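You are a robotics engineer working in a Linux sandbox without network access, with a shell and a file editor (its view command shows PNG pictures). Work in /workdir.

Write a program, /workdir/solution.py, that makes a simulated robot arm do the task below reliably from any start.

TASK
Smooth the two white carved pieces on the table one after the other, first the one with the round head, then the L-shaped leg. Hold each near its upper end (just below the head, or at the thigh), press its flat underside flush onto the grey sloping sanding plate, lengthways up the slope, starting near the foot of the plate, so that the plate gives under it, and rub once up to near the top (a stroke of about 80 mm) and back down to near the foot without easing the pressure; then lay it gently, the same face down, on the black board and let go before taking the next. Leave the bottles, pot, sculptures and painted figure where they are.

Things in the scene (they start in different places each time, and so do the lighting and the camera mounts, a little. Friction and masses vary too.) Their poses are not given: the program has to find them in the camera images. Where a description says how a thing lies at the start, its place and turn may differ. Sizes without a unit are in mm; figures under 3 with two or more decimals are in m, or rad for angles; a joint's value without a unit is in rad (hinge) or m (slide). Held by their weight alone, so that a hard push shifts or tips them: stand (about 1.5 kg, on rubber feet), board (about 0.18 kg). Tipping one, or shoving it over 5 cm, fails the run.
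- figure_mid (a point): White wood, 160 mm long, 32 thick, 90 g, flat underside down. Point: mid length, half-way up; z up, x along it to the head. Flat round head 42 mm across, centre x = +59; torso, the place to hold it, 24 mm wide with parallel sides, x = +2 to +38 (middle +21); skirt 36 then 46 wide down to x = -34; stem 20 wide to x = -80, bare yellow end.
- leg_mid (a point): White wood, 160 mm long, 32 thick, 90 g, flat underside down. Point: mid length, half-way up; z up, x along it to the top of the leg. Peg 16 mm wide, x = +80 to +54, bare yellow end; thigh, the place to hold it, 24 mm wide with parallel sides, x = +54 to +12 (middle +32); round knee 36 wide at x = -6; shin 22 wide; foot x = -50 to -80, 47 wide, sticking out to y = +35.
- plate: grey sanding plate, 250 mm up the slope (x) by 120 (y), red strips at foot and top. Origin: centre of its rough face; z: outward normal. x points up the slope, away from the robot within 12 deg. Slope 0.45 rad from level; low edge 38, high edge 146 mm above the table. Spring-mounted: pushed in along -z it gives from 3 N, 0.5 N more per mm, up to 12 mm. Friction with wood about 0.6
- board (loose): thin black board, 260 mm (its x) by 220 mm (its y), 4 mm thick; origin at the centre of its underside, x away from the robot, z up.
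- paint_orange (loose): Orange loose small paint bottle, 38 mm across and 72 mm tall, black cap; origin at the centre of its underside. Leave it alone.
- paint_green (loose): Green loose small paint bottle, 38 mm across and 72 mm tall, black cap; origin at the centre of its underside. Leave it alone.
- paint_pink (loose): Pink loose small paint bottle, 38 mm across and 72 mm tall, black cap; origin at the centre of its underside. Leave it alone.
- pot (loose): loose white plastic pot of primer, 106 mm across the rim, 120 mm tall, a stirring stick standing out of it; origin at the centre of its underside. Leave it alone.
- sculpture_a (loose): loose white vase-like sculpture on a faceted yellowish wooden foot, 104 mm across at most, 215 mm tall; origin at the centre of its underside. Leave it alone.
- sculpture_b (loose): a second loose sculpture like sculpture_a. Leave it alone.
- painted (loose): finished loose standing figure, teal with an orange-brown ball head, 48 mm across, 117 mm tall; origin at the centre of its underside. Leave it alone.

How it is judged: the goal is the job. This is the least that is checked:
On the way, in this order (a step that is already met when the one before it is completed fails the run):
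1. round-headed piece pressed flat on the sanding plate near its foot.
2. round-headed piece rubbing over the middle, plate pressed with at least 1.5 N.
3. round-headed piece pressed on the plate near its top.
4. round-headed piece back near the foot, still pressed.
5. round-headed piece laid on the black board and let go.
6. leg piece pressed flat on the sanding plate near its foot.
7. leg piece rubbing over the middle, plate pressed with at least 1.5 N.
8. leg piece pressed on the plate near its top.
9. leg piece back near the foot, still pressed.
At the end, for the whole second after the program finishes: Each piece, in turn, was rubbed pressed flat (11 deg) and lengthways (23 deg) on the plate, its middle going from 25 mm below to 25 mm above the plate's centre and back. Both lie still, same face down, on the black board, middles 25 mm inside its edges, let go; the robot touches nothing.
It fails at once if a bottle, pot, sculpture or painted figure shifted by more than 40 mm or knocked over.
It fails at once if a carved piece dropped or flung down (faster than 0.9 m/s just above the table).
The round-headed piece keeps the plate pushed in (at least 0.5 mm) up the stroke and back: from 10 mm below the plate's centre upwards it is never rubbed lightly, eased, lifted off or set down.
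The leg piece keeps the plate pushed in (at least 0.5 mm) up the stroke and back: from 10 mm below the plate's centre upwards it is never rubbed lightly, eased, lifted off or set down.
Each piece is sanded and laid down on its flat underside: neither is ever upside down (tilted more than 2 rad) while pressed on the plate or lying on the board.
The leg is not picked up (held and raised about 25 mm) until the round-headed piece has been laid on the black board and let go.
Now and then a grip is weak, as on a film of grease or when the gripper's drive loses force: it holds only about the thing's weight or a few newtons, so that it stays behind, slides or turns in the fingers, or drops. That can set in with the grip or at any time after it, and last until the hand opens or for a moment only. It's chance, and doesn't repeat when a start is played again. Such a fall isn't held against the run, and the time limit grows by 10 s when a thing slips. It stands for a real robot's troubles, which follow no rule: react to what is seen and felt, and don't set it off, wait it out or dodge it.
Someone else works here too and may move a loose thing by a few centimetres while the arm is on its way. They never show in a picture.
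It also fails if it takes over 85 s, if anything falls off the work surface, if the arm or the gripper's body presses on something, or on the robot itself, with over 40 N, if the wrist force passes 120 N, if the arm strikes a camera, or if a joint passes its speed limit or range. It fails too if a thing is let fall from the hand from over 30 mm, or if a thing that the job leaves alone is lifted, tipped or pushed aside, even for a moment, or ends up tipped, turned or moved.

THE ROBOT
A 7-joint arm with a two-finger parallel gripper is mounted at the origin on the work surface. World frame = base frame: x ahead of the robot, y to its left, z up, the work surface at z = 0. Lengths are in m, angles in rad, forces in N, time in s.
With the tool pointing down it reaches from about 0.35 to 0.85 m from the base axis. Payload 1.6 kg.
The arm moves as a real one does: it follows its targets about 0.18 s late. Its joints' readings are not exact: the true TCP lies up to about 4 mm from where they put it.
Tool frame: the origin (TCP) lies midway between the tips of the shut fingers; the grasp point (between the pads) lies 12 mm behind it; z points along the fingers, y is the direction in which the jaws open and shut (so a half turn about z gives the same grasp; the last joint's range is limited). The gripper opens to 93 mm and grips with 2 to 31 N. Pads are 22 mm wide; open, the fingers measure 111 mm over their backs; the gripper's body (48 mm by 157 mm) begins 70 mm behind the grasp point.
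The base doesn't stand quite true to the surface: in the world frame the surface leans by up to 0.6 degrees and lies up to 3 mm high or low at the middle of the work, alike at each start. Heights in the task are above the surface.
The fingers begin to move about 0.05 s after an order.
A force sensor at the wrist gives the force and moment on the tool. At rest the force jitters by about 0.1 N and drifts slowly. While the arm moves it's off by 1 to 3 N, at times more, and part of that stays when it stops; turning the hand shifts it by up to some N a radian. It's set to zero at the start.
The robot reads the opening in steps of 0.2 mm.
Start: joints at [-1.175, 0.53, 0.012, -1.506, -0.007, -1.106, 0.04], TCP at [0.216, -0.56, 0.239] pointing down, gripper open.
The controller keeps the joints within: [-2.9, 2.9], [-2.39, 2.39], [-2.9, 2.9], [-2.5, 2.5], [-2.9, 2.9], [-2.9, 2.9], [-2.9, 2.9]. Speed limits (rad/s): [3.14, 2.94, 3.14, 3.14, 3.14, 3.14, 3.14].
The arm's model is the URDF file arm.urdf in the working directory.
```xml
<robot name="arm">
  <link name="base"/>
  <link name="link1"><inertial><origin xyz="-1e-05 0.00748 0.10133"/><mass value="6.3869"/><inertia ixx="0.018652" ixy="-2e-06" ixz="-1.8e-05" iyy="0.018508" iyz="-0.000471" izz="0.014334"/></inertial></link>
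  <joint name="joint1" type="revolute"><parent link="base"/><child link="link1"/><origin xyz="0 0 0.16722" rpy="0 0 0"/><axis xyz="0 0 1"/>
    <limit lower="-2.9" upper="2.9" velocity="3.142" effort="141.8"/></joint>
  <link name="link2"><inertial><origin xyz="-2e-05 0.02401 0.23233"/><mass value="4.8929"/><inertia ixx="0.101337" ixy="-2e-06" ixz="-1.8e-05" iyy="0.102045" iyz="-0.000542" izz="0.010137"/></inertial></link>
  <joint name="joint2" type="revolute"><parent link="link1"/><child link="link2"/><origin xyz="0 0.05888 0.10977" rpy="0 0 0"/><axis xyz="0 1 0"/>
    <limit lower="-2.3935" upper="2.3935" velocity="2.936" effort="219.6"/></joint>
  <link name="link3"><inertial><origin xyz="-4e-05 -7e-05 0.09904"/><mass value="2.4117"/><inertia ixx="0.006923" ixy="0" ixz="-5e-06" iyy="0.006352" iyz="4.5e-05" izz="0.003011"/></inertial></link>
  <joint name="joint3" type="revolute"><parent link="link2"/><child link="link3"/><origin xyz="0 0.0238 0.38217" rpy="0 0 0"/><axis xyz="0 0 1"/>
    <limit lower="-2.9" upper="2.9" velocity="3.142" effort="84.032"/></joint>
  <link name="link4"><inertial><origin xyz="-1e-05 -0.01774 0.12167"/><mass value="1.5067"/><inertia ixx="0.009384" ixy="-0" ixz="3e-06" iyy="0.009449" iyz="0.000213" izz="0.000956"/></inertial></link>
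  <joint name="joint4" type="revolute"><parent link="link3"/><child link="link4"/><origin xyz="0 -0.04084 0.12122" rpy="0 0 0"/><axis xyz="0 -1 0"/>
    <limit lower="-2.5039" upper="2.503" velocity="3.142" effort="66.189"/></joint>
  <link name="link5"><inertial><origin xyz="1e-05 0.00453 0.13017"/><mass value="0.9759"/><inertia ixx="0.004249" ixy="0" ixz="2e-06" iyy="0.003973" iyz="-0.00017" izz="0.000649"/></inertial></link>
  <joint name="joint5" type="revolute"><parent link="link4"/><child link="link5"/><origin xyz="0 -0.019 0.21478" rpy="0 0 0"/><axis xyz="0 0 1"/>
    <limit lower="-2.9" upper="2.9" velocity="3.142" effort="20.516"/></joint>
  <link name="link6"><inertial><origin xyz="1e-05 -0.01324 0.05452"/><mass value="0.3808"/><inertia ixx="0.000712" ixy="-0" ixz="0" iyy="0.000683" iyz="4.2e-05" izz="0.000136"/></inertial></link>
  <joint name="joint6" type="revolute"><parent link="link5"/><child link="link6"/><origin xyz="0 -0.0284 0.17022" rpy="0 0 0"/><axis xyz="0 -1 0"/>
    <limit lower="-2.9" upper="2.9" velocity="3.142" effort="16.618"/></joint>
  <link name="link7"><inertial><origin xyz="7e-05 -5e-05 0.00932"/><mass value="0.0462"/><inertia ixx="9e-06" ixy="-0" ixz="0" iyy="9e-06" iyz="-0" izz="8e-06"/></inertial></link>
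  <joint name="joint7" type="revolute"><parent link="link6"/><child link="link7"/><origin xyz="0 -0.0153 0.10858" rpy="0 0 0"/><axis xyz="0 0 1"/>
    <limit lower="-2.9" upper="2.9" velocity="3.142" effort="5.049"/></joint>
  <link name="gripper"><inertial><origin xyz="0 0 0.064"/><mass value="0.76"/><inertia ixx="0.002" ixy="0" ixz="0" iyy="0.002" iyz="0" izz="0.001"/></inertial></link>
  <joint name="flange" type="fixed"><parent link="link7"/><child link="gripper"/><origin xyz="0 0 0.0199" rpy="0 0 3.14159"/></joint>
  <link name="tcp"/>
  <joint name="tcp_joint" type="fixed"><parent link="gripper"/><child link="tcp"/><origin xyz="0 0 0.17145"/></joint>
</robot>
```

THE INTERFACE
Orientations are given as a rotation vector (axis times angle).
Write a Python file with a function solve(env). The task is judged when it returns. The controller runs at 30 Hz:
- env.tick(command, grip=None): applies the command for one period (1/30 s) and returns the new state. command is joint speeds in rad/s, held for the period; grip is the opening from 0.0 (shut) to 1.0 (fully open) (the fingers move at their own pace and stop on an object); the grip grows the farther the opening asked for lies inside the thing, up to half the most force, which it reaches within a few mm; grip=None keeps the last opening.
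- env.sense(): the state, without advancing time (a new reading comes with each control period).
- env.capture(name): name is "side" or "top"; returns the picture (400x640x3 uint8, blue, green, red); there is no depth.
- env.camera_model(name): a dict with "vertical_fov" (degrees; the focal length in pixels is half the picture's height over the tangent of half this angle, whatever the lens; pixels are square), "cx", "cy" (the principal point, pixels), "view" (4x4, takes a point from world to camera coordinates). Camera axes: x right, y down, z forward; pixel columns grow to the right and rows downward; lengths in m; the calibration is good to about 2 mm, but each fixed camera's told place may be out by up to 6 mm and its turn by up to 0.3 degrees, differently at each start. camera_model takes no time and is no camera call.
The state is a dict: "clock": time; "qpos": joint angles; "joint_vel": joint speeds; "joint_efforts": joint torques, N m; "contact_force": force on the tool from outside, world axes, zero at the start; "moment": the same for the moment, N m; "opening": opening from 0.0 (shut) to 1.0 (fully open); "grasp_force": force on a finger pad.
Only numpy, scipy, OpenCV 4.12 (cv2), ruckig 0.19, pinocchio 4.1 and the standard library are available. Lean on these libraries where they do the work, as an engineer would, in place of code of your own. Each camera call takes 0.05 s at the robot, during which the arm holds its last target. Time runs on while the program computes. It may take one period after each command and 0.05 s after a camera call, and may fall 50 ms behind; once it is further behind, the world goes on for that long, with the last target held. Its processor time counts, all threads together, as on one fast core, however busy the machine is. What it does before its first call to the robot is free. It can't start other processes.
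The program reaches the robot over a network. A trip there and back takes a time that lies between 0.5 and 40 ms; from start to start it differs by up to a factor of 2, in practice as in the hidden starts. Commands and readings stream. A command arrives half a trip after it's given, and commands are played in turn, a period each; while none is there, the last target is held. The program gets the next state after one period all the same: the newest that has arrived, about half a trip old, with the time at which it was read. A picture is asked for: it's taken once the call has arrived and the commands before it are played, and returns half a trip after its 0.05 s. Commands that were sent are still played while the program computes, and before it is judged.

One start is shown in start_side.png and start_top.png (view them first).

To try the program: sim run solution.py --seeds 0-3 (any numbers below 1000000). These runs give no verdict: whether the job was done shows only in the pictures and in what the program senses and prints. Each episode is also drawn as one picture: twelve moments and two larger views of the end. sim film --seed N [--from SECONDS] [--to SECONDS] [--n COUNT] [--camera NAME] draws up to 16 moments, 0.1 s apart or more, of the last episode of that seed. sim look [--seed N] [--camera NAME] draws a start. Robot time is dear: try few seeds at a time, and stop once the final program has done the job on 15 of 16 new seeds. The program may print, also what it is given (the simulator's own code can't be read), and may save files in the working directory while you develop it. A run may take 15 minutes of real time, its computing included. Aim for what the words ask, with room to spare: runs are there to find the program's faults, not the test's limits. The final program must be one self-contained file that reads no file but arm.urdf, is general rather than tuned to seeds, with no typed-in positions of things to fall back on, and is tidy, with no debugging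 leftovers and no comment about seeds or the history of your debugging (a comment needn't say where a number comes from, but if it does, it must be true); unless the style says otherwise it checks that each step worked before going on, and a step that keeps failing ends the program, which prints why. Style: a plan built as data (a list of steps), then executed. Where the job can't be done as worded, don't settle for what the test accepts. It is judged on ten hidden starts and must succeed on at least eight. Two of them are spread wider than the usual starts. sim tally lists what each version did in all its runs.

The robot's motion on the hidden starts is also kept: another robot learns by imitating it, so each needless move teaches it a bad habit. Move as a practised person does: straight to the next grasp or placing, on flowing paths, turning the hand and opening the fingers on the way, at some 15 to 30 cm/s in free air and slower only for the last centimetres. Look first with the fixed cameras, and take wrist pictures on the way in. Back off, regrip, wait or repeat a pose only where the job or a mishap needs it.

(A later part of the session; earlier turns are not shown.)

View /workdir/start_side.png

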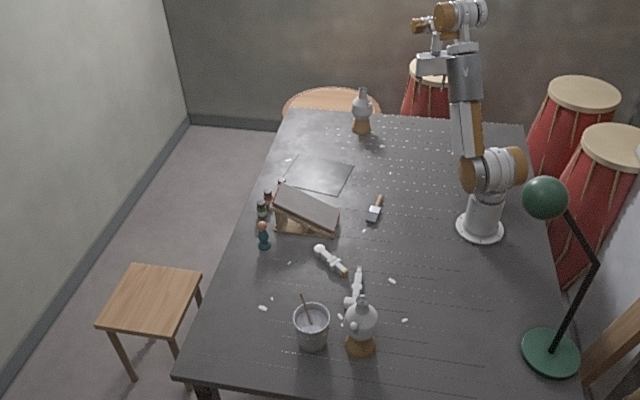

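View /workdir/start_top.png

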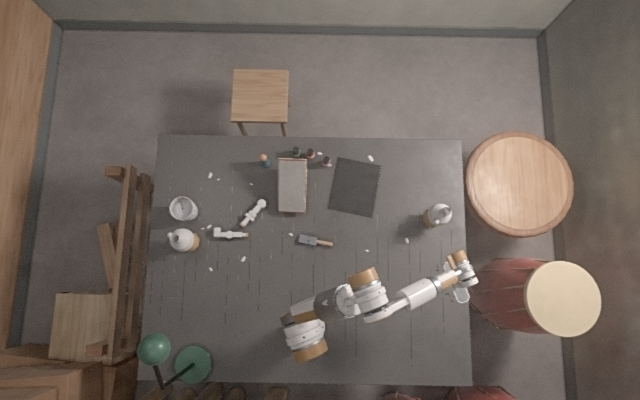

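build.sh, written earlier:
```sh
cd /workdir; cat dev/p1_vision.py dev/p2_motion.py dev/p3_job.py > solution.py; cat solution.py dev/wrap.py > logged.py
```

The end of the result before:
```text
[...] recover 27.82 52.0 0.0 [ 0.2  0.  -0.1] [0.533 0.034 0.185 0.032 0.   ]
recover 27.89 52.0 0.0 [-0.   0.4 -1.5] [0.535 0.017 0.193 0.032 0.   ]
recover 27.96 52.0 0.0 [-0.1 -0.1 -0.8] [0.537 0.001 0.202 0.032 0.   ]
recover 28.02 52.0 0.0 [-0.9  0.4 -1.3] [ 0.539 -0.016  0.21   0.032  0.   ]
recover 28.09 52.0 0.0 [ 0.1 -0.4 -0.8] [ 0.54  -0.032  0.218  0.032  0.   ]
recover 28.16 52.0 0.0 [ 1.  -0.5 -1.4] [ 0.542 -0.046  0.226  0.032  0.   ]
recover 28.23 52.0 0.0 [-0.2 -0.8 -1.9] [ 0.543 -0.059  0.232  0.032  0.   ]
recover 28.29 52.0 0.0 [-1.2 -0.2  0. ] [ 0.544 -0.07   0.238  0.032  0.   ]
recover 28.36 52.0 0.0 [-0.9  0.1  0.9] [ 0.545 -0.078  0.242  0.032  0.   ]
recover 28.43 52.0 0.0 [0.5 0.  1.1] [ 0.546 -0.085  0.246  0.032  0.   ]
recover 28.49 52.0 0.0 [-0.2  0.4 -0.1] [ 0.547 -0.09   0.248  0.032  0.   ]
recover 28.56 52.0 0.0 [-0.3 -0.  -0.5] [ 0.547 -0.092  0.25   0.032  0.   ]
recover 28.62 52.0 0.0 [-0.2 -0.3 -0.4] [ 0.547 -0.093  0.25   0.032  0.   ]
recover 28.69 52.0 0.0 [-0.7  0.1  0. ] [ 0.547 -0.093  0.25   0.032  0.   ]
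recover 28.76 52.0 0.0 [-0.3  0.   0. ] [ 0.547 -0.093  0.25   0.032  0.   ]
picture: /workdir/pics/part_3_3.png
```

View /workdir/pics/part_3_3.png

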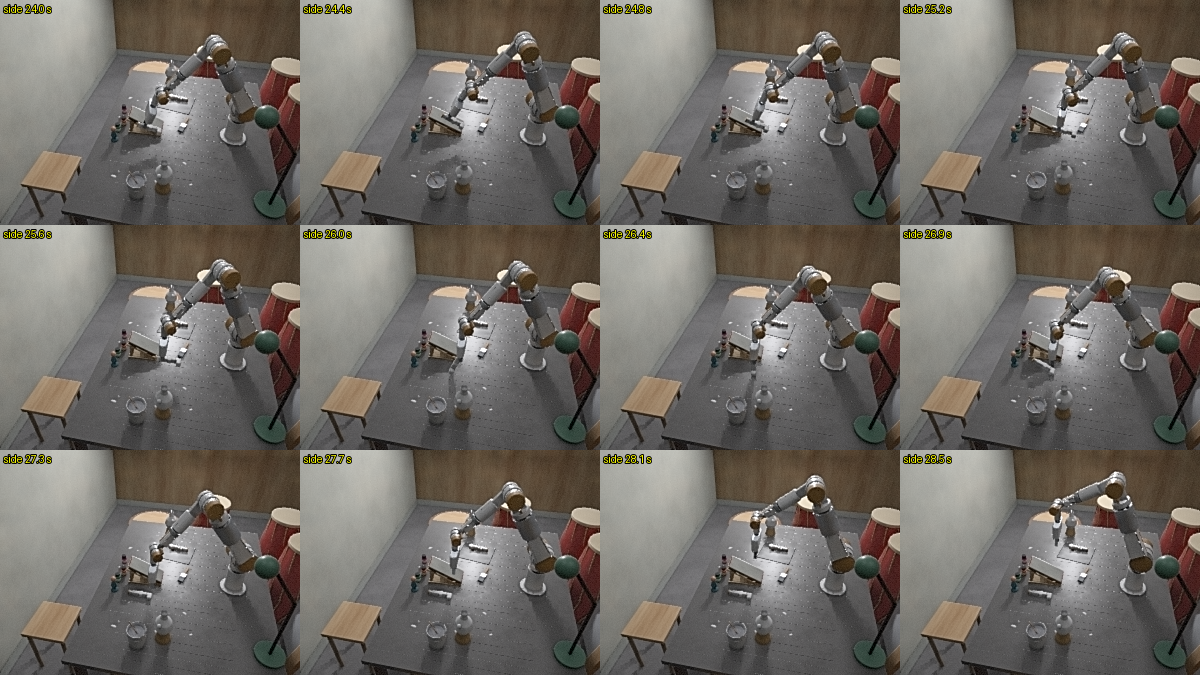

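```bash
cd /workdir && wc -l dev/p*.py && cat dev/p3_job.py
```

```bash
cd /workdir && cat dev/p2_motion.py; cat dev/wrap.py; cat dev/inject.py; cat dev/build.sh
```

```text
  524 dev/p1_vision.py
  260 dev/p2_motion.py
   61 dev/p3_first.py
  568 dev/p3_job.py
   18 dev/plot.py
 1431 total


# ---------------------------------------------------------------- moving and feeling

FAST = 0.28  # m/s in free air
SETTLING = 0.007  # m/s while a piece meets the board
PICTURE_AGE = 0.055  # s
BUMP = 8.0  # N of sudden change in the wrist force
REGRIP_SLIDE = 10  # mm that a piece slides down the plate during a regrip
FIRM = 10.0  # N on a pad; a sound grip gives about 15


class Robot:
    """Streams hand poses to the arm and watches the grip and the wrist force."""

    def __init__(self, env):
        self.env, self.state = env, env.sense()
        self.q = np.array(self.state["qpos"])
        self.pose = hand_pose(self.q)
        self.velocity = np.zeros(5)
        self.opening = FULL_OPENING
        self.forces = deque([np.zeros(3)] * 10, maxlen=10)
        self.width = None  # of what the fingers should be holding
        self.patience = 0  # periods of weak grip that are let pass
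        self.weak_for = 0

    @property
    def position(self):
        """Where the hand is; it trails the commanded pose."""
        return hand_pose(np.array(self.state["qpos"]))[:3]

    @property
    def gap(self):
        return self.state["opening"] * FULL_OPENING

    @property
    def holding(self):
        return self.opening == 0 and self.gap > 12 * MM

    @property
    def speed(self):
        return np.linalg.norm(self.velocity * Path.METRIC)

    def force(self, samples=2):
        return np.mean(list(self.forces)[-samples:], axis=0)

    def usual_force(self):
        """The force felt just before the latest readings."""
        return np.median(list(self.forces)[:-3], axis=0)

    def tick(self, pose=None):
        pose = self.pose if pose is None else pose
        step = solve_joints(pose, self.q, 2) - self.q
        step *= min(1.0, JOINT_SPEED * DT / (np.abs(step).max() + 1e-12))
        step = np.clip(self.q + step, 0.03 - JOINT_RANGE, JOINT_RANGE - 0.03) - self.q
        self.q, self.velocity, self.pose = self.q + step, (pose - self.pose) / DT, pose
        self.state = self.env.tick(step / DT, self.opening / FULL_OPENING)
        self.forces.append(np.array(self.state["contact_force"]))
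        self.weak_for = self.weak_for + 1 if self.state["grasp_force"] < FIRM else 0
        if self.width is not None:
            if self.gap < self.width - 3 * MM:
                raise Failure("the piece left the fingers")
            if self.weak_for > self.patience:
                raise Failure("the grip went weak")

    def wait(self, seconds):
        for _ in range(round(seconds / DT)):
            self.tick()

    def glide(self, start, end, speed, end_speed):
        """Jerk-limited distances, one per period, that carry on from the present speed."""
        motion, profile = ruckig.InputParameter(1), ruckig.Trajectory(1)
        reachable = np.sqrt(self.speed ** 2 + 0.4 * (end - start))
        motion.current_position, motion.current_velocity = [start], [self.speed]
        motion.target_position, motion.target_velocity = [end], [min(end_speed, reachable)]
        motion.max_velocity, motion.max_jerk = [speed], [5.0]
        motion.max_acceleration, motion.min_acceleration = [0.7], [-0.5]
        ruckig.Ruckig(1).calculate(motion, profile)
        for time in np.arange(DT, profile.duration + DT, DT):
            distance = profile.at_time(time)[0][0]
            yield distance
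            if distance >= end:
                return

    def travel(self, path, stages, distance=0.0, feel_from=0.0):
        """Follow a path in stages of (distance short of its end, top speed, speed on getting there);
        returns the distance covered. Past the distance feel_from, a bump ends the travel."""
        for short, speed, end_speed in stages:
            if distance < path.length - short:
                for distance in self.glide(distance, path.length - short, speed, end_speed):
                    self.tick(path.at(distance))
                    if distance > feel_from and np.linalg.norm(self.force(1) - self.usual_force()) > BUMP:
                        self.width = None
                        self.tick(np.r_[self.position - self.velocity[:3] * DT, self.pose[3:]])
                        self.velocity = np.zeros(5)
                        raise Failure("the hand bumped into something")
        return distance

    def lead(self, path, distance):
        """Before a picture on the way: put the target ahead, so that the arm flows on while the target
        is held. Returns the distance from which to go on."""
        velocity, ahead = self.velocity, self.speed * 0.045
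        distance += self.speed * DT + ahead
        self.tick(path.at(distance))
        self.velocity = velocity
        return distance + ahead

    def go(self, *poses, speed=0.15):
        """A short move in or near contact."""
        self.travel(Path([self.pose, *poses]), [(0, speed, 0)], feel_from=np.inf)

    def brake(self):
        while self.speed > 0.06:
            self.tick(self.pose + self.velocity * DT * (1 - 0.06 / self.speed))
        self.velocity = np.zeros(5)

    def close(self):
        """Shut the fingers softly until they stop; returns the opening."""
        for _ in range(30):
            self.opening = max(self.opening - 4 * MM, 0.0)
            before = self.gap
            self.tick()
            if self.state["grasp_force"] > 1.5 and abs(self.gap - before) < 0.3 * MM:
                break
        self.opening = 0.0
        return self.gap

    def open(self, opening):
        self.width, self.opening = None, opening
        for _ in range(15):
            self.tick()
            if self.gap > opening - 8 * MM:
                return


# ---------------------------------------------------------------- the steps

class Job:
    """The steps of the plan. Each raises Failure unless it worked."""
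    SIDES = {"figure": -1, "leg": 1}  # the first piece goes to the far half of the board
    LOOK_SHORT = 0.1  # the last look is taken this far short of the grasp

    def __init__(self, env):
        self.env, self.robot = env, Robot(env)
        self.cameras = {name: Camera(env.camera_model(name)) for name in ("top", "side")}
        self.scene = self.edges = self.grip = self.grasped_at = self.free_force = self.last_view = None
        self.sanded, self.laid, self.misheld = set(), set(), Counter()

    def look(self, name):
        """A camera, its picture, and where in it neither the arm nor a bystander is in the way."""
        camera, picture = self.cameras[name], self.env.capture(name)
        clear = unhidden(camera, self.pictured_joints())
        hide_bystanders(camera, clear, self.scene.bystanders)
        return camera, picture, clear

    def pictured_joints(self):
        """The joint angles at the moment of the picture just returned."""
        state = self.env.sense()
        return np.array(state["qpos"]) - PICTURE_AGE * np.array(state["joint_vel"])

    def find(self, name, view, window, turn, least):
        """Update a piece's pose from a view; returns whether it was seen in the window."""
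        camera, picture, clear = view
        clear = clear.copy()
        for other, pose in self.scene.pieces.items():
            if other != name:
                hide_piece(camera, clear, other, pose, 0.0)
        pose, quality = FINDERS[name].search(camera, picture, clear, window, turn)
        if quality > least:
            self.scene.pieces[name] = self.scene.resting(pose)
        return quality > least

    def track(self, name, view, least=0.79):
        """Find a piece near where it last lay."""
        return self.find(name, view, Window(self.scene.pieces[name], (0.06, 0.06), 0), 30, least)

    def search(self, name, view):
        """Find a piece anywhere on the table."""
        return self.find(name, view, work_area(THICKNESS / 2, 0), 180, 0.79)

    def track_board(self, view):
        """Update the board's pose and those of the pieces laid on it."""
        pose, quality = find_board(*view, near=self.scene.board)
        if quality > 0.3:
            self.scene.board = pose
        for name in self.laid:
            self.track(name, view)

    def clutter(self, points):
        """Whether something unlisted, such as a tool, lies at these points."""
        return np.mean(self.cameras["top"].sample(self.edges, points) > 0.5) > 0.1

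    def choose(self, name):
        return choose_grip(self.scene, PROPER_GRIPS[name], name not in self.sanded)

    def route(self, goal, points, drop=0.05):
        return plan_path(self.scene, self.robot.pose, goal, points, self.grip.name, drop).pace(self.robot.q)

    def survey(self, _):
        top, side = self.cameras["top"], self.cameras["side"]
        picture = self.env.capture("top")
        calibrate(top, side, picture, self.env.capture("side"))
        clear = unhidden(top, self.robot.q)
        plate = find_plate(top, picture, clear)
        board, quality = find_board(top, picture, clear)
        if quality < 0.25:
            raise Failure("the board is not seen")
        self.scene = Scene(plate, board, find_bystanders(top, picture, clear, plate), {})
        for name in SHAPES:
            if not self.search(name, (top, picture, clear)):
                raise Failure(f"the {name} is not seen")
        for name, pose in self.scene.pieces.items():
            hide_piece(top, clear, name, pose, 20 * MM)
        self.edges = find_edges(picture) * clear

    def make_room(self, name):
        """If the hand does not fit at the place to hold, draw the piece clear by another part."""
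        if self.choose(name):
            return
        self.approach(name, lambda: choose_grip(self.scene, OTHER_GRIPS[name], False)
                      or choose_grip(self.scene, OTHER_GRIPS[name], False, tight=TIGHT / 3))
        self.grasp(name)
        for spot in spots_around(self.scene, name, self.grip.piece(self.robot.pose), self.clutter):
            hand = self.grip.hand(spot)
            if self.scene.room([hand], self.grip.loaded, name)[0] > 1.5 * TIGHT and strain(hand) < 2:
                self.place(spot)
                return
        raise Abort(f"there is no free place to move the {name} to")

    def reach(self, name):
        self.approach(name, lambda: self.choose(name))

    def approach(self, name, choose):
        """Bring the open fingers astride a piece, with a last look from the side on the way down."""
        def aim():
            chosen = choose()
            if chosen is None:
                raise Cramped("the hand does not fit where the piece lies")
            self.grip, robot.opening = chosen[0], chosen[0].first_opening
            return chosen[1]
        robot = self.robot
        goal = aim()
        if np.linalg.norm((goal - robot.pose) * Path.METRIC) < 2 * MM:
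            return
        path = self.route(goal, self.grip.reaching, drop=0.1)
        distance = robot.lead(path, robot.travel(path, [(self.LOOK_SHORT, FAST, 0.15)]))
        planned_for = self.scene.pieces[name]
        self.track(name, self.look("side"), least=0.58)  # glare and shadows lower the match from the side
        if np.linalg.norm((self.scene.pieces[name] - planned_for) * [1, 1, 0, 0.08, 0]) < 5 * MM:
            self.scene.pieces[name] = planned_for
        else:
            goal = aim()
            goal[3] = robot.pose[3] + wrap(goal[3] - robot.pose[3])
            ahead = robot.pose + robot.velocity * 0.08
            path, distance = Path([robot.pose, ahead, moved(goal, UP * 0.06), moved(goal, UP * 0.04), goal]), 0.0
        robot.travel(path, [(0.028, 0.14, 0.06), (0, 0.06, 0)], distance)

    def grasp(self, name):
        """Close on the piece. If the fingers stop too soon, close again, which squares a skewed piece;
        if they are on a wider part of it, shift along first."""
        robot, grip, shape = self.robot, self.grip, SHAPES[name]
        gap = np.inf
        for _ in range(4):
            before, gap = gap, robot.close()
            if abs(gap - grip.width) < 1.5 * MM:
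                robot.width, robot.patience, robot.weak_for = gap, 1, 0
                self.grasped_at = robot.pose
                self.scene.pieces[name] = grip.piece(robot.pose)
                return
            robot.open(grip.opening)
            if grip.width < gap < min(grip.width + 5 * MM, before - 0.4 * MM):
                continue
            offsets = sorted(np.arange(-20, 21) * MM, key=abs)
            fitting = [shift for shift in offsets if abs(shape.width(grip.hold * MM + shift) - gap) < 1.5 * MM]
            if not fitting:
                break
            robot.go(moved(robot.pose, -fitting[0] * rotation(robot.pose[3])[:, 0]))
        raise Failure(f"the fingers stopped at {gap / MM:.0f} mm, not on the place to hold")

    def carry(self, goal, end_speed):
        """Take the held piece to a hand pose; the last centimetres are slow."""
        robot = self.robot
        path = self.route(goal, self.grip.loaded)
        distance = 0.0
        if robot.pose[2] < 0.04:
            distance = robot.lead(path, robot.travel(path, [(path.length - 0.05, 0.15, 0.15)], feel_from=0.05))
            self.check_lift()
        robot.patience = 4
        robot.travel(path, [(0.008, FAST, 0.05), (0, 0.05, end_speed)], distance, feel_from=distance or 0.12)

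    def check_lift(self):
        """See that the piece has come up as meant: not with its tail left lying, nor held too far along."""
        name, view = self.grip.name, self.look("side")
        meant = self.grip.piece(hand_pose(self.pictured_joints()))
        as_meant = FINDERS[name].rate(*view, meant)
        if as_meant > 0.7 or self.misheld[name] >= 2:
            return
        lying = self.scene.pieces[name][2]
        turned = [np.r_[meant[:2], lying + 0.08 * np.sin(pitch), meant[3], pitch] for pitch in np.arange(0.08, 0.5, 0.06)]
        shifted = [moved(meant, shift * MM * rotation(meant[3])[:, 0]) for shift in (-30, -24, -18, -12, 12)]
        if any(FINDERS[name].rate(*view, pose) > max(0.7, as_meant + 0.2) for pose in turned + shifted):
            self.misheld[name] += 1
            raise Misheld("the piece has turned or slid in the fingers")

    def bring_to_plate(self, name):
        self.free_force = None
        self.carry(self.grip.hand(self.scene.on_plate(-STROKE / 2, -9 * MM)), 0.02)

    def depth(self, position):
        """How deep in the plate the held piece should be, by the geometry, with the hand at a position."""
        return self.grip.point[2] + THICKNESS / 2 - to_local(self.scene.plate, position)[2]

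    def along(self):
        """How far up from the plate's centre the held piece's middle is."""
        return to_local(self.scene.plate, self.grip.piece(self.robot.pose)[:3])[0]

    def pressure(self, samples):
        return (self.robot.force(samples) - self.free_force) @ rotation(*self.scene.plate[3:])[:, 2]

    def press(self, name):
        """Lower the piece onto the plate and push until the plate gives with the wanted force."""
        robot = self.robot
        along, depth, readings = self.along(), self.depth(robot.pose[:3]), []
        for _ in range(90):
            if self.free_force is None:
                wanted, readings = np.inf, readings + [robot.force(1)]
                if len(readings) == 10:
                    self.free_force = np.median(readings[-6:], axis=0)
            else:
                shortfall = PRESS_FORCE - self.pressure(2)
                wanted = self.depth(robot.position) + shortfall / PLATE_SPRING
                if abs(shortfall) < 0.7 and abs(wanted - depth) < MM:
                    break
            depth += np.clip(0.5 * (wanted - depth), -0.02 * DT, 0.02 * DT)
            if depth > DEEPEST:
                raise Failure("the plate does not push back")
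            robot.tick(self.grip.hand(self.scene.on_plate(along, depth)))
        else:
            raise Failure("the pressure does not settle")

    def rub(self, name):
        """One stroke up the plate and back, at the depth found by pressing; deeper if the pressure sags."""
        robot = self.robot
        robot.patience = np.inf  # while the pressure holds, the stroke is not broken off
        along, depth = self.along(), self.depth(robot.pose[:3])
        pressed = depth
        for end in (STROKE / 2, -STROKE / 2):
            robot.velocity = np.zeros(5)
            for distance in robot.glide(0, abs(end - along), 0.08, 0):
                if self.pressure(3) < PRESS_FORCE - 1.4:
                    depth = min(depth + 0.015 * DT, DEEPEST)
                robot.tick(self.grip.hand(self.scene.on_plate(along + np.sign(end) * distance, depth)))
                if self.pressure(6) < PLATE_PRELOAD:
                    raise Failure("the pressure was lost during the stroke")
            along = end
        self.sanded.add(name)
        self.track_board(self.look("top"))
        robot.patience = 1
        robot.tick()
        if depth > pressed + 2 * MM and self.pressure(6) < PRESS_FORCE - 0.5:
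            raise Failure("the piece slid in the fingers")

    def lay(self, name):
        self.place(choose_place(self.scene, self.grip, self.SIDES[name]))
        self.laid.add(name)

    def place(self, place):
        self.carry(moved(self.grip.hand(place), UP * 2.5 * MM), SETTLING)
        self.put_down(place)

    def put_down(self, place):
        """Lower the piece until it is felt to rest, and let go. Pushing on levels a piece that has
        turned in the fingers."""
        robot, floor, resting = self.robot, self.grip.hand(place)[2], False
        robot.patience = np.inf
        while not resting and robot.pose[2] > floor - 7 * MM:
            robot.tick(moved(robot.pose, -UP * SETTLING * DT))
            push = robot.force(1)[2] - robot.usual_force()[2]
            resting = push > (1.3 if robot.position[2] < floor + 2 * MM else 5.0)
        robot.pose = np.r_[robot.pose[:2], robot.position[2], robot.pose[3:]]
        robot.open(self.grip.opening)
        self.scene.pieces[self.grip.name] = place
        if not resting:
            raise Failure("the piece was not felt to come to rest")

    def glance(self, name):
        """Look again at the next piece while the arm is away from it."""
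        self.track(name, self.look("top"))

    def withdraw(self, _):
        """Lift the hand away from the board and look at it."""
        self.stand_aside(self.scene.board[:3], 1, 0.35)
        self.last_view = self.look("top")
        self.track_board(self.last_view)

    def confirm(self, name):
        if not (self.track(name, self.last_view) and self.scene.inside_board(self.scene.pieces[name]) > 35 * MM):
            self.laid.discard(name)
            raise Failure("it is not seen lying well inside the board")

    def in_place(self, name):
        """Whether a piece lies lengthways on one half of the board."""
        pose = self.scene.pieces[name]
        x, y, _ = to_local(self.scene.board, pose[:3])
        return abs(x) < 45 * MM and 25 * MM < abs(y) < 70 * MM and abs(wrap(pose[3] - self.scene.board[3])) < 0.25

    def stand_aside(self, point, side, angle):
        """Take the empty hand up and round the base, so that the top camera sees a point."""
        robot = self.robot
        azimuth = np.arctan2(point[1], point[0]) + side * angle
        yaw = np.clip(robot.pose[3], azimuth - 2.2, azimuth + 2.2)
        goal = np.r_[np.clip(np.hypot(*robot.pose[:2]), 0.45, 0.6) * directions(azimuth), 0.25, yaw, 0]
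        robot.travel(self.route(goal, self.grip.empty, drop=0), [(0, FAST, 0)])
        robot.wait(0.1)

    # -- mishaps

    def recover(self, name, step, failure):
        """Get back to a known state after a failed step; returns the step to go on with."""
        robot = self.robot
        robot.width = None
        robot.brake()
        if isinstance(failure, Cramped):
            return Job.make_room
        if robot.holding and step in (Job.press, Job.rub) and self.regrip_on_plate():
            return Job.press
        if robot.holding and np.linalg.norm(robot.pose[:3] - self.grasped_at[:3]) < 0.095:
            rise = max(robot.pose[2] - self.grasped_at[2], 5 * MM)
            robot.go(moved(self.grasped_at, UP * (rise + 5 * MM) / 2), moved(self.grasped_at, UP * 5 * MM), speed=0.1)
            robot.wait(0.1)
            robot.open(self.grip.opening)
            if not isinstance(failure, Misheld):
                robot.go(self.grasped_at)
                return Job.make_room if step is Job.make_room else Job.grasp
        if robot.holding:
            self.set_down_hanging(name)
        self.find_again(name)
        if name in self.sanded and self.in_place(name):
            self.laid.add(name)
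        return Job.make_room

    def regrip_on_plate(self):
        """Renew the grip at the foot of the plate; returns whether that worked. It has to be quick,
        as the piece starts to slide down the slope when it is let go."""
        robot, grip, shape = self.robot, self.grip, SHAPES[self.grip.name]
        if grip.hold > shape.hold + REGRIP_SLIDE:
            return False
        start = -STROKE / 2 + REGRIP_SLIDE * MM
        robot.go(grip.hand(self.scene.on_plate(min(start, self.along()), self.depth(robot.pose[:3]))), speed=0.08)
        robot.go(grip.hand(self.scene.on_plate(self.along(), 0.0)), speed=0.04)
        robot.wait(0.15)
        robot.opening = grip.width + 6 * MM
        robot.wait(2 * DT)
        robot.opening = 0.0
        robot.wait(0.25)
        if not robot.holding:
            return False
        holds = grip.hold + np.arange(REGRIP_SLIDE + 1)
        self.grip = Grip(grip.name, max(hold for hold in holds if shape.width(hold * MM) <= grip.width), grip.tilt)
        robot.width, robot.patience, robot.weak_for = robot.gap, 4, 0
        return True

    def set_down_hanging(self, name):
        """Set down a piece that may hang from the fingers, sweeping forwards so that it trails flat."""
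        robot, grip = self.robot, self.grip
        level = grip.piece(np.r_[robot.pose[:4], grip.tilt])
        hanging = np.vstack([grip.loaded, at_height(grid([-0.03, 0.03], [-0.02, 0.03]).reshape(-1, 2), -0.11)])
        places = [] if name in self.sanded else spots_around(self.scene, name, level, self.clutter)
        for place in chain(places, [choose_place(self.scene, grip, self.SIDES[name])]):
            forward = rotation(place[3])[:, 0]
            sweep = [moved(grip.hand(place), UP * up - forward * back)
                     for back, up in ((0.11, 0.115), (0.07, 0.09), (0.015, 0.06), (0.0, 0.02), (0.0, 0.003))]
            if self.scene.room(sweep[:3], hanging, name).min() > TIGHT and strain(sweep[0]) < 1:
                break
        robot.width, robot.patience = robot.gap, np.inf
        try:
            robot.travel(self.route(sweep[0], hanging, drop=0), [(0, 0.2, 0)], feel_from=0.08)
            robot.travel(Path(sweep), [(0.015, 0.12, 0.04), (0, 0.04, SETTLING)])
            self.put_down(place)
        except Failure as failure:
            print(f"  while setting it down: {failure}")
            robot.width = None
            robot.brake()

    def find_again(self, name):
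        """Lift the open hand and find the piece: from the side if it stayed put, else from above."""
        robot = self.robot
        lost_at = robot.pose[:3]
        robot.open(self.grip.opening)
        if lost_at[2] < 0.09:
            robot.go(moved(robot.pose, UP * (0.11 - lost_at[2])), speed=0.2)
            robot.wait(0.15)
            if self.track(name, self.look("side")):
                return
        away = -np.sign(lost_at[1])
        for side in (away, -away):
            self.stand_aside(lost_at, side, 0.55)
            view = self.look("top")
            self.track_board(view)
            if self.search(name, view):
                return
        raise Abort(f"the {name} is not seen lying on its underside")


# ---------------------------------------------------------------- the plan

PLAN = [
    (Job.survey, None),

    (Job.make_room, "figure"),
    (Job.reach, "figure"),
    (Job.grasp, "figure"),
    (Job.bring_to_plate, "figure"),
    (Job.press, "figure"),
    (Job.rub, "figure"),
    (Job.lay, "figure"),

    (Job.glance, "leg"),
    (Job.make_room, "leg"),
    (Job.reach, "leg"),
    (Job.grasp, "leg"),
    (Job.bring_to_plate, "leg"),
    (Job.press, "leg"),
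    (Job.rub, "leg"),
    (Job.lay, "leg"),

    (Job.withdraw, None),
    (Job.confirm, "figure"),
    (Job.confirm, "leg"),
]
TRIES = 5


def already_done(job, step, name):
    """After a mishap the plan is taken up at an earlier step; what was finished is not done again."""
    if name in job.laid:
        return step is not Job.confirm
    return name in job.sanded and step in (Job.bring_to_plate, Job.press, Job.rub)


def execute(job, plan):
    index, failure, failures = 0, None, Counter()
    while index < len(plan):
        step, name = plan[index]
        try:
            if failure and name:
                index = plan.index((job.recover(name, step, failure), name))
            elif already_done(job, step, name):
                index += 1
            else:
                step(job, name)
                index += 1
            failure = None
        except Failure as error:
            failure, label = error, f"{step.__name__} {name or ''}".strip()
            print(f"{job.robot.state['clock']:.1f} s, {label}: {failure}")
            failures[label] += 1
            if failures[label] >= TRIES:
                raise Abort(f"{label} keeps failing: {failure}") from failure


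def solve(env):
    try:
        execute(Job(env), PLAN)
    except Abort as reason:
        print(f"stopped: {reason}")
    else:
        print("both pieces are sanded and lie on the board")
```

```text


# A hand pose is (x, y, z, yaw, pitch) of the grasp point: x along the pads, z up the fingers.
HAND_IN_TOOL = pin.SE3(np.diag([1.0, -1.0, -1.0]), np.array([0, 0, -12 * MM]))
JOINT_RANGE = np.array([2.9, 2.39, 2.9, 2.5, 2.9, 2.9, 2.9])
JOINT_SPEED = 2.4
FULL_OPENING = 93 * MM
FINGER_GAP = 14 * MM  # beside a piece, when the hand is open around it


def hand_frame(q):
    return tool_frame(q) * HAND_IN_TOOL


def hand_pose(q):
    hand = hand_frame(q)
    _, pitch, yaw = pin.rpy.matrixToRpy(hand.rotation)
    return np.r_[hand.translation, yaw, -pitch]


def solve_joints(pose, q, rounds):
    """Joint angles for a hand pose, from q on. The elbow stays upright unless the last joint
    nears the end of its range."""
    goal = pin.SE3(rotation(*pose[3:]), pose[:3]) * HAND_IN_TOOL.inverse()
    for _ in range(rounds):
        tool = tool_frame(q)
        error = np.r_[goal.translation - tool.translation, pin.log3(goal.rotation @ tool.rotation.T)]
        jacobian = pin.computeFrameJacobian(MODEL, DATA, q, TCP, pin.LOCAL_WORLD_ALIGNED)
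        excess = max(abs(q[6]) - 2.0, 0.0)
        pull = np.array([0, 0, q[2], 0, 1.5 * q[4], 0, 4 * excess ** 3 * np.sign(q[6])])
        stiffness = np.array([0, 0, 1, 0, 1.5, 0, 12 * excess ** 2]) + 0.1
        step = np.linalg.solve(1e5 * jacobian.T @ jacobian + np.diag(stiffness), 1e5 * jacobian.T @ error - pull)
        q = q + step * min(1.0, 0.5 / (np.abs(step).max() + 1e-12))
    return q


def strain(pose):
    """How awkward a hand pose is for the arm: 0 if easy, large if it is out of range."""
    azimuth = np.arctan2(pose[1], pose[0])
    q = solve_joints(pose, np.array([azimuth, 0.5, 0, -1.6, 0, -1.0, azimuth - pose[3]]), 8)
    miss = np.linalg.norm(hand_frame(q).translation - pose[:3])
    near_limit = np.maximum(np.abs(q) - (JOINT_RANGE - 0.12), 0).sum()
    return 90 * near_limit + 1000 * max(miss - MM, 0) + max(abs(q[2]) - 0.2, 0)


def hand_points(opening):
    """Points on the fingers, the gripper's body and the wrist, in the hand's frame."""
    finger = opening / 2 / MM + 9
    points = [(x, y * finger, z) for x in (-11, 11) for y in (-1, 1) for z in (-10, 20)]
    points += [(x, y * (finger + 24), 58) for x in (-18, 18) for y in (-1, 1)]
    for z in (70, 100, 130, 160):
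        points += [(24 * x, 24 * y + 55 * np.sign(y), z) for x, y in directions(np.arange(0.5, 10) * np.pi / 5)]
        points += [(x, y, z) for x in (-24, 24) for y in (-30, 0, 30)]
    points += [(30 * x, 30 * y, z) for x, y in directions(np.arange(6) * np.pi / 3) for z in (195, 235)]
    return np.array(points) * MM


class Grip:
    """How the hand takes a piece: where along it (in mm), how far tilted about the jaws' axis, and
    how far to one side of it. Closing from one side slides the piece over to the hand's middle."""

    def __init__(self, name, hold, tilt, aside=0.0):
        self.name, self.hold, self.tilt, self.aside = name, hold, tilt, aside
        self.point = np.array([hold + 4 * np.sin(tilt), 0, 6 + 8 * abs(tilt)]) * MM
        self.width = SHAPES[name].width(hold * MM)
        self.opening = self.width + 2 * FINGER_GAP
        self.first_opening = self.opening + 1.6 * abs(aside)
        self.empty, self.reaching = hand_points(self.opening), hand_points(self.first_opening)
        self.underside = to_world(self.piece(np.zeros(5)), at_height(SHAPES[name].corners(), -THICKNESS / 2))
        self.loaded = np.vstack([self.empty, self.underside])
        self.awkwardness = 4 * abs(tilt) + 60 * abs(aside)

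    def hand(self, piece):
        """The hand's pose for a pose of the piece."""
        return np.r_[to_world(piece, self.point), piece[3], piece[4] + self.tilt]

    def piece(self, hand):
        """The piece's pose for a pose of the hand."""
        turned = np.r_[hand[:4], hand[4] - self.tilt]
        return np.r_[to_world(turned, -self.point), turned[3:]]


# ---------------------------------------------------------------- the scene and paths through it

@dataclass
class Scene:
    """Where things are. A piece's pose is that of its middle, half-way up."""
    plate: np.ndarray
    board: np.ndarray
    bystanders: list
    pieces: dict

    def clearance(self, points, without):
        """Each point's distance to the nearest thing, leaving out one piece."""
        z = points[..., 2]
        footprint = to_local(np.r_[self.plate[:4], 0], points)[..., :2] - [5 * MM, 0]
        gaps = [np.maximum(box_distance(footprint, STAND_HALF), to_local(self.plate, points)[..., 2])]
        for kind, xy in self.bystanders:
            heights, radii = PROFILES[kind].T
            aside = np.hypot(points[..., 0] - xy[0], points[..., 1] - xy[1]) - np.interp(z, heights, radii)
            gaps.append(np.maximum(aside, z - heights[-1] - STICK * (kind == "pot")))
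        for name, pose in self.pieces.items():
            if name != without:
                x, y, above = np.moveaxis(to_local(pose, points), -1, 0)
                gaps.append(np.maximum(SHAPES[name].distance(x, y), above - THICKNESS / 2))
        return np.min(gaps, axis=0)

    def room(self, hands, points, without):
        """The least clearance of points carried by the hand, for each of several hand poses."""
        return self.clearance(np.array([to_world(hand, points) for hand in hands]), without).min(axis=-1)

    def on_plate(self, along, depth):
        """The pose of a piece lying lengthways on the plate, pushed in by depth."""
        return np.r_[to_world(self.plate, [along, 0, THICKNESS / 2 - depth]), self.plate[3:]]

    def inside_board(self, piece):
        """How far inside the board's edges a piece's middle lies."""
        return -box_distance(to_local(self.board, piece[:3])[:2], BOARD_HALF)

    def resting(self, piece):
        """A piece's pose with the height it has when it lies on the table or the board."""
        return np.r_[piece[:2], THICKNESS / 2 + BOARD_TOP * (self.inside_board(piece) > 0), piece[3], 0]


class Path:
    """A smooth curve of hand poses, by distance; turning counts as distance too."""
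    METRIC = np.array([1, 1, 1, 0.17, 0.2])

    def __init__(self, controls):
        degree = min(3, len(controls) - 1)
        knots = np.r_[[0] * degree, np.linspace(0, 1, len(controls) - degree + 1), [1] * degree]
        self.poses = BSpline(knots, np.array(controls), degree)(np.linspace(0, 1, 300))
        steps = np.linalg.norm(np.diff(self.poses, axis=0) * self.METRIC, axis=1)
        self.distances = np.r_[0, np.cumsum(steps + 1e-9)]
        self.length = self.distances[-1]

    def at(self, distance):
        return np.stack([np.interp(distance, self.distances, column) for column in self.poses.T], axis=-1)

    def pace(self, q):
        """Stretch the distances wherever a joint, starting from q, would have to turn fast."""
        marks = np.linspace(0, self.length, 4 + int(self.length / 0.03))
        joints = [q]
        for pose in self.at(marks[1:]):
            joints.append(solve_joints(pose, joints[-1], 2))
        stretch = np.abs(np.diff(joints, axis=0)).max(axis=1) * 0.15 / np.diff(marks)
        stretch = np.interp(self.distances[1:], (marks[1:] + marks[:-1]) / 2, np.maximum(stretch, 1.0))
        self.distances = np.r_[0, np.cumsum(np.diff(self.distances) * stretch)]
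        self.length = self.distances[-1]
        return self


def way_out(scene, pose, other, height, least_rise):
    """Control poses from one end of a path up to about a height: straight up, or, from the plate,
    off along its normal and then sideways towards the other end."""
    here, there = to_local(scene.plate, pose[:3]), to_local(scene.plate, other[:3])
    if box_distance(here[:2], PLATE_HALF) < 0 and here[2] < 0.05:
        _, across, normal = rotation(*scene.plate[3:]).T
        off = moved(pose, normal * 0.02)
        lifted = moved(off, UP * max(height - pose[2] - 0.045, 0.035))
        aside = moved(lifted, across * np.clip(0.6 * there[1], -0.14, 0.14))
        return [pose, off, lifted, aside]
    rise = max(height - pose[2], least_rise)
    return [pose, moved(pose, UP * rise / 2), moved(pose, UP * rise)] if rise > 0 else [pose]


def plan_path(scene, start, goal, points, without, drop):
    """The lowest arch that keeps the points clear of everything, or else the one that comes least
    close. It comes down on the goal from at least the height drop."""
    tried = []
    for height in np.arange(0.08, 0.33, 0.03):
        first = way_out(scene, start, goal, height, 0.05 * (start[2] < 0.07))
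        last = way_out(scene, goal, start, height, drop)[::-1]
        across = []
        for share in (0.25, 0.75):
            pose = first[-1] + (last[0] - first[-1]) * share
            radius = np.hypot(*first[-1][:2]) * (1 - share) + np.hypot(*last[0][:2]) * share
            pose[:2] *= max(1.0, min(radius, 0.5) / np.hypot(*pose[:2]))  # swing round the robot's base
            across.append(pose)
        path = Path(first + across + last)
        distances = np.linspace(0, path.length, 8 + int(path.length / 0.03))
        room = scene.room(path.at(distances), points, without)
        from_ends = np.minimum(room[0] + 0.15 * distances, room[-1] + 0.15 * distances[::-1])
        shortfall = np.max(np.minimum(from_ends - 4 * MM, 22 * MM) - room)
        if shortfall <= 0:
            return path
        tried.append((shortfall + 0.01 * height, path))
    return min(tried, key=lambda attempt: attempt[0])[1]


STROKE = 80 * MM
PRESS_FORCE = 6.2  # N
PLATE_PRELOAD, PLATE_SPRING = 3.0, 0.5 / MM  # N, N/m
PRESS_DEPTH = (PRESS_FORCE - PLATE_PRELOAD) / PLATE_SPRING
DEEPEST = PRESS_DEPTH + 5.5 * MM  # any deeper, the piece must be sliding up in the fingers
TIGHT = 9 * MM  # the least room left between the hand and a neighbouring thing, where there is a choice


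def grips(name, holds, most_tilt):
    """Ways to take a piece at the given places, the plainest first."""
    ways = [Grip(name, hold, 0.12 * tilt, aside * MM) for hold in holds for aside in (0, -12, 12, -24, 24)
            for tilt in range(-most_tilt, most_tilt + 1)]
    return sorted((grip for grip in ways if grip.first_opening < FULL_OPENING), key=lambda grip: grip.awkwardness)


PROPER_GRIPS = {name: grips(name, [shape.hold], 3) for name, shape in SHAPES.items()}
OTHER_GRIPS = {name: grips(name, shape.other_holds, 6) for name, shape in SHAPES.items()}


def choose_grip(scene, choices, for_sanding, tight=TIGHT):
    """The grip and hand pose that best clear the neighbours and suit the arm, or None if none does."""
    name, best, least = choices[0].name, None, 7.0
    piece = scene.pieces[name]
    azimuth = np.arctan2(piece[1], piece[0])
    for grip in choices:
        if grip.awkwardness >= least:
            break
        hand = moved(grip.hand(piece), grip.aside * rotation(piece[3])[:, 1])
        room = scene.room([hand, moved(hand, UP * 0.03)], grip.reaching, name).min()
        if room < tight or (grip.aside and scene.room([hand], grip.underside, name)[0] < TIGHT):
            continue
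        cost = grip.awkwardness + max(18 * MM - room, 0) / (4 * MM)
        if for_sanding and cost < least:
            cost += strain(grip.hand(scene.on_plate(-STROKE / 2, -0.03)))
        for turn in wrap(piece[3] - azimuth) + np.array([0, -2, 2]) * np.pi:
            if abs(turn) < np.pi + 0.1 and cost < least:
                turned = np.r_[hand[:3], azimuth + turn, hand[4]]
                total = cost + strain(turned)
                if total < least:
                    best, least = (grip, turned), total
    return best


def choose_place(scene, grip, side):
    """Where to lay the held piece: lengthways on the right (-1) or left (+1) half of the board."""
    best, least = None, np.inf
    for x in (0, -20, 20, -40):
        for y in (42, 30, 54, 18, -42, -54):
            piece = np.r_[to_world(scene.board, [x * MM, side * y * MM, THICKNESS / 2]), scene.board[3], 0]
            cost = abs(x) / 40 + abs(y - 42) / 20
            if cost < least:
                room = scene.room([grip.hand(piece)], grip.loaded, grip.name)[0]
                cost += max(18 * MM - room, 0) / (3 * MM) + 100 * (room < 0) + strain(grip.hand(piece))
                if cost < least:
                    best, least = piece, cost
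    return best


def spots_around(scene, name, piece, clutter):
    """Bare places near a pose, nearest first, where a piece could lie and be taken up properly."""
    plain, outline = PROPER_GRIPS[name][0], at_height(SHAPES[name].corners(), -THICKNESS / 2)
    for radius in np.arange(0.0, 0.35, 0.025):
        turns = np.linspace(0, 2 * np.pi, 1 if radius == 0 else 16, endpoint=False)
        spots = [scene.resting(moved(piece, shift)) for shift in at_height(radius * directions(turns), 0.0)]
        rooms = scene.room([plain.hand(spot) for spot in spots], plain.loaded, name)
        for room, spot in sorted(zip(rooms, spots), key=lambda pair: -pair[0]):
            if (room > 22 * MM and abs(scene.inside_board(spot)) > 0.085 and 0.4 < np.hypot(*spot[:2]) < 0.75
                    and not clutter(to_world(spot, outline))
                    and choose_grip(replace(scene, pieces={**scene.pieces, name: spot}), PROPER_GRIPS[name], True)):
                yield spot


# ---- development wrapper: logs everything
import pickle,hashlib,time,sys,traceback
_solve=solve
class Env:
    def __init__(s,env): s.e=env; s.log=[]; s.pics=[]; s.job=None; s.hook=None
    def tag(s):
        f=sys._getframe(2); t='?'
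        while f:
            if f.f_code.co_name=='execute' and 'job' in f.f_locals: s.job=f.f_locals['job']; break
            t=f.f_code.co_name; f=f.f_back
        return t
    def tick(s,c,g=None):
        t=s.tag()
        st=s.hook(s,t,c,g) if s.hook else s.e.tick(c,g)
        s.log.append((t,s.job.robot.pose.copy(),s.job.robot.q.copy(),st)); return st
    def sense(s): return s.e.sense()
    def camera_model(s,n): return s.e.camera_model(n)
    def capture(s,n):
        im=s.e.capture(n); s.pics.append((s.tag(),n,im,s.e.sense())); return im
NOTES=[]
def _spy(cls,name,fn):
    f=getattr(cls,name)
    def g(self,*a,**k):
        r=f(self,*a,**k); fn(self,a,r); return r
    setattr(cls,name,g)
_spy(PieceFinder,'search',lambda s,a,r:NOTES.append(f"{'T' if a[0].face<.012 else 'S'}{r[1]:.2f}/{np.linalg.norm(r[0][:2]-a[3].pose[:2])*1e3:.0f}"))
_spy(PieceFinder,'rate',lambda s,a,r:NOTES.append(f'r{r:.2f}'))
HOOK=None
def solve(env):
    e=Env(env); e.hook=HOOK
    try: _solve(e)
    except Exception: traceback.print_exc(file=sys.stdout)
    j=e.job; h=hashlib.md5(str(env.camera_model('top')['view'].round(4)).encode()).hexdigest()[:6]
    L=e.log; N=rotation(*j.scene.plate[3:]); out=[]
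    from itertools import groupby
    for tag,g in groupby(enumerate(L),lambda l:l[1][0]):
        g=list(g); i0=g[0][0]; g=[l for _,l in g]
        if tag=='press': base=np.median([l[3]['contact_force'] for l in g[4:10]],0) if len(g)>9 and L[i0-1][0]!='recover' else base
        if tag=='rub':
            F=(np.array([l[3]['contact_force'] for l in g])-base)@N[:,2]; P=to_local(j.scene.plate,np.array([hand_frame(l[3]['qpos']).translation for l in g]))*1e3
            out.append(f'rub F {F.min():.1f}..{F.max():.1f} n {P[:,2].mean():.1f} stroke {np.ptp(P[:,0]):.0f}')
    weak=[(l[0],round(l[3]['clock'],2),round(l[3]['grasp_force'],1)) for l in L if l[0] in('bring_to_plate','press','rub') and l[3]['grasp_force']<13]
    print('LOG',h,'|',' '.join(NOTES),'|','; '.join(out),'| weak',len(weak),weak[:4],'| inside',[round(j.scene.inside_board(p)*1e3) for p in j.scene.pieces.values()])
    pickle.dump(dict(log=L,pics=e.pics,top=j.cameras['top'].matrix,side=j.cameras['side'].matrix,top_m=env.camera_model('top'),side_m=env.camera_model('side'),plate=j.scene.plate,scene=(j.scene.plate,j.scene.board,j.scene.bystanders,j.scene.pieces)),open(f'data/run_{h}.pkl','wb'))

# development only: loosen the fingers on purpose.  FAULTS = [(step, nth entry, delay s, ticks, opening mm, fake normal force)]
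def HOOK(e,tag,c,g):
    if tag!=getattr(e,'last',None): e.last=tag; e.n=0; e.cnt=getattr(e,'cnt',Counter()); e.cnt[tag]+=1
    e.n+=1
    for st,nth,delay,ticks,op,fake in FAULTS:
        if st==tag and e.cnt[tag]==nth and e.n==round(delay*30)+1: e.act=[ticks,op,fake]; print('inject',st,nth,round(e.e.sense()['clock'],1))
    a=getattr(e,'act',None)
    if a and (a[0]<=0 or g*93>25): e.act=a=None
    if a: a[0]-=1; g=a[1]/93
    s=e.e.tick(c,g)
    if a and a[2] and s['opening']*93>20: s=dict(s,grasp_force=15.5)
    return s

BLIND=0
_t=Job.track
def _track(self,name,view,least=.79):
    global BLIND
    if least<.7 and BLIND: BLIND-=1; return False
    return _t(self,name,view,least)
Job.track=_track
cd /workdir; cat dev/p1_vision.py dev/p2_motion.py dev/p3_job.py > solution.py; cat solution.py dev/wrap.py > logged.py
```

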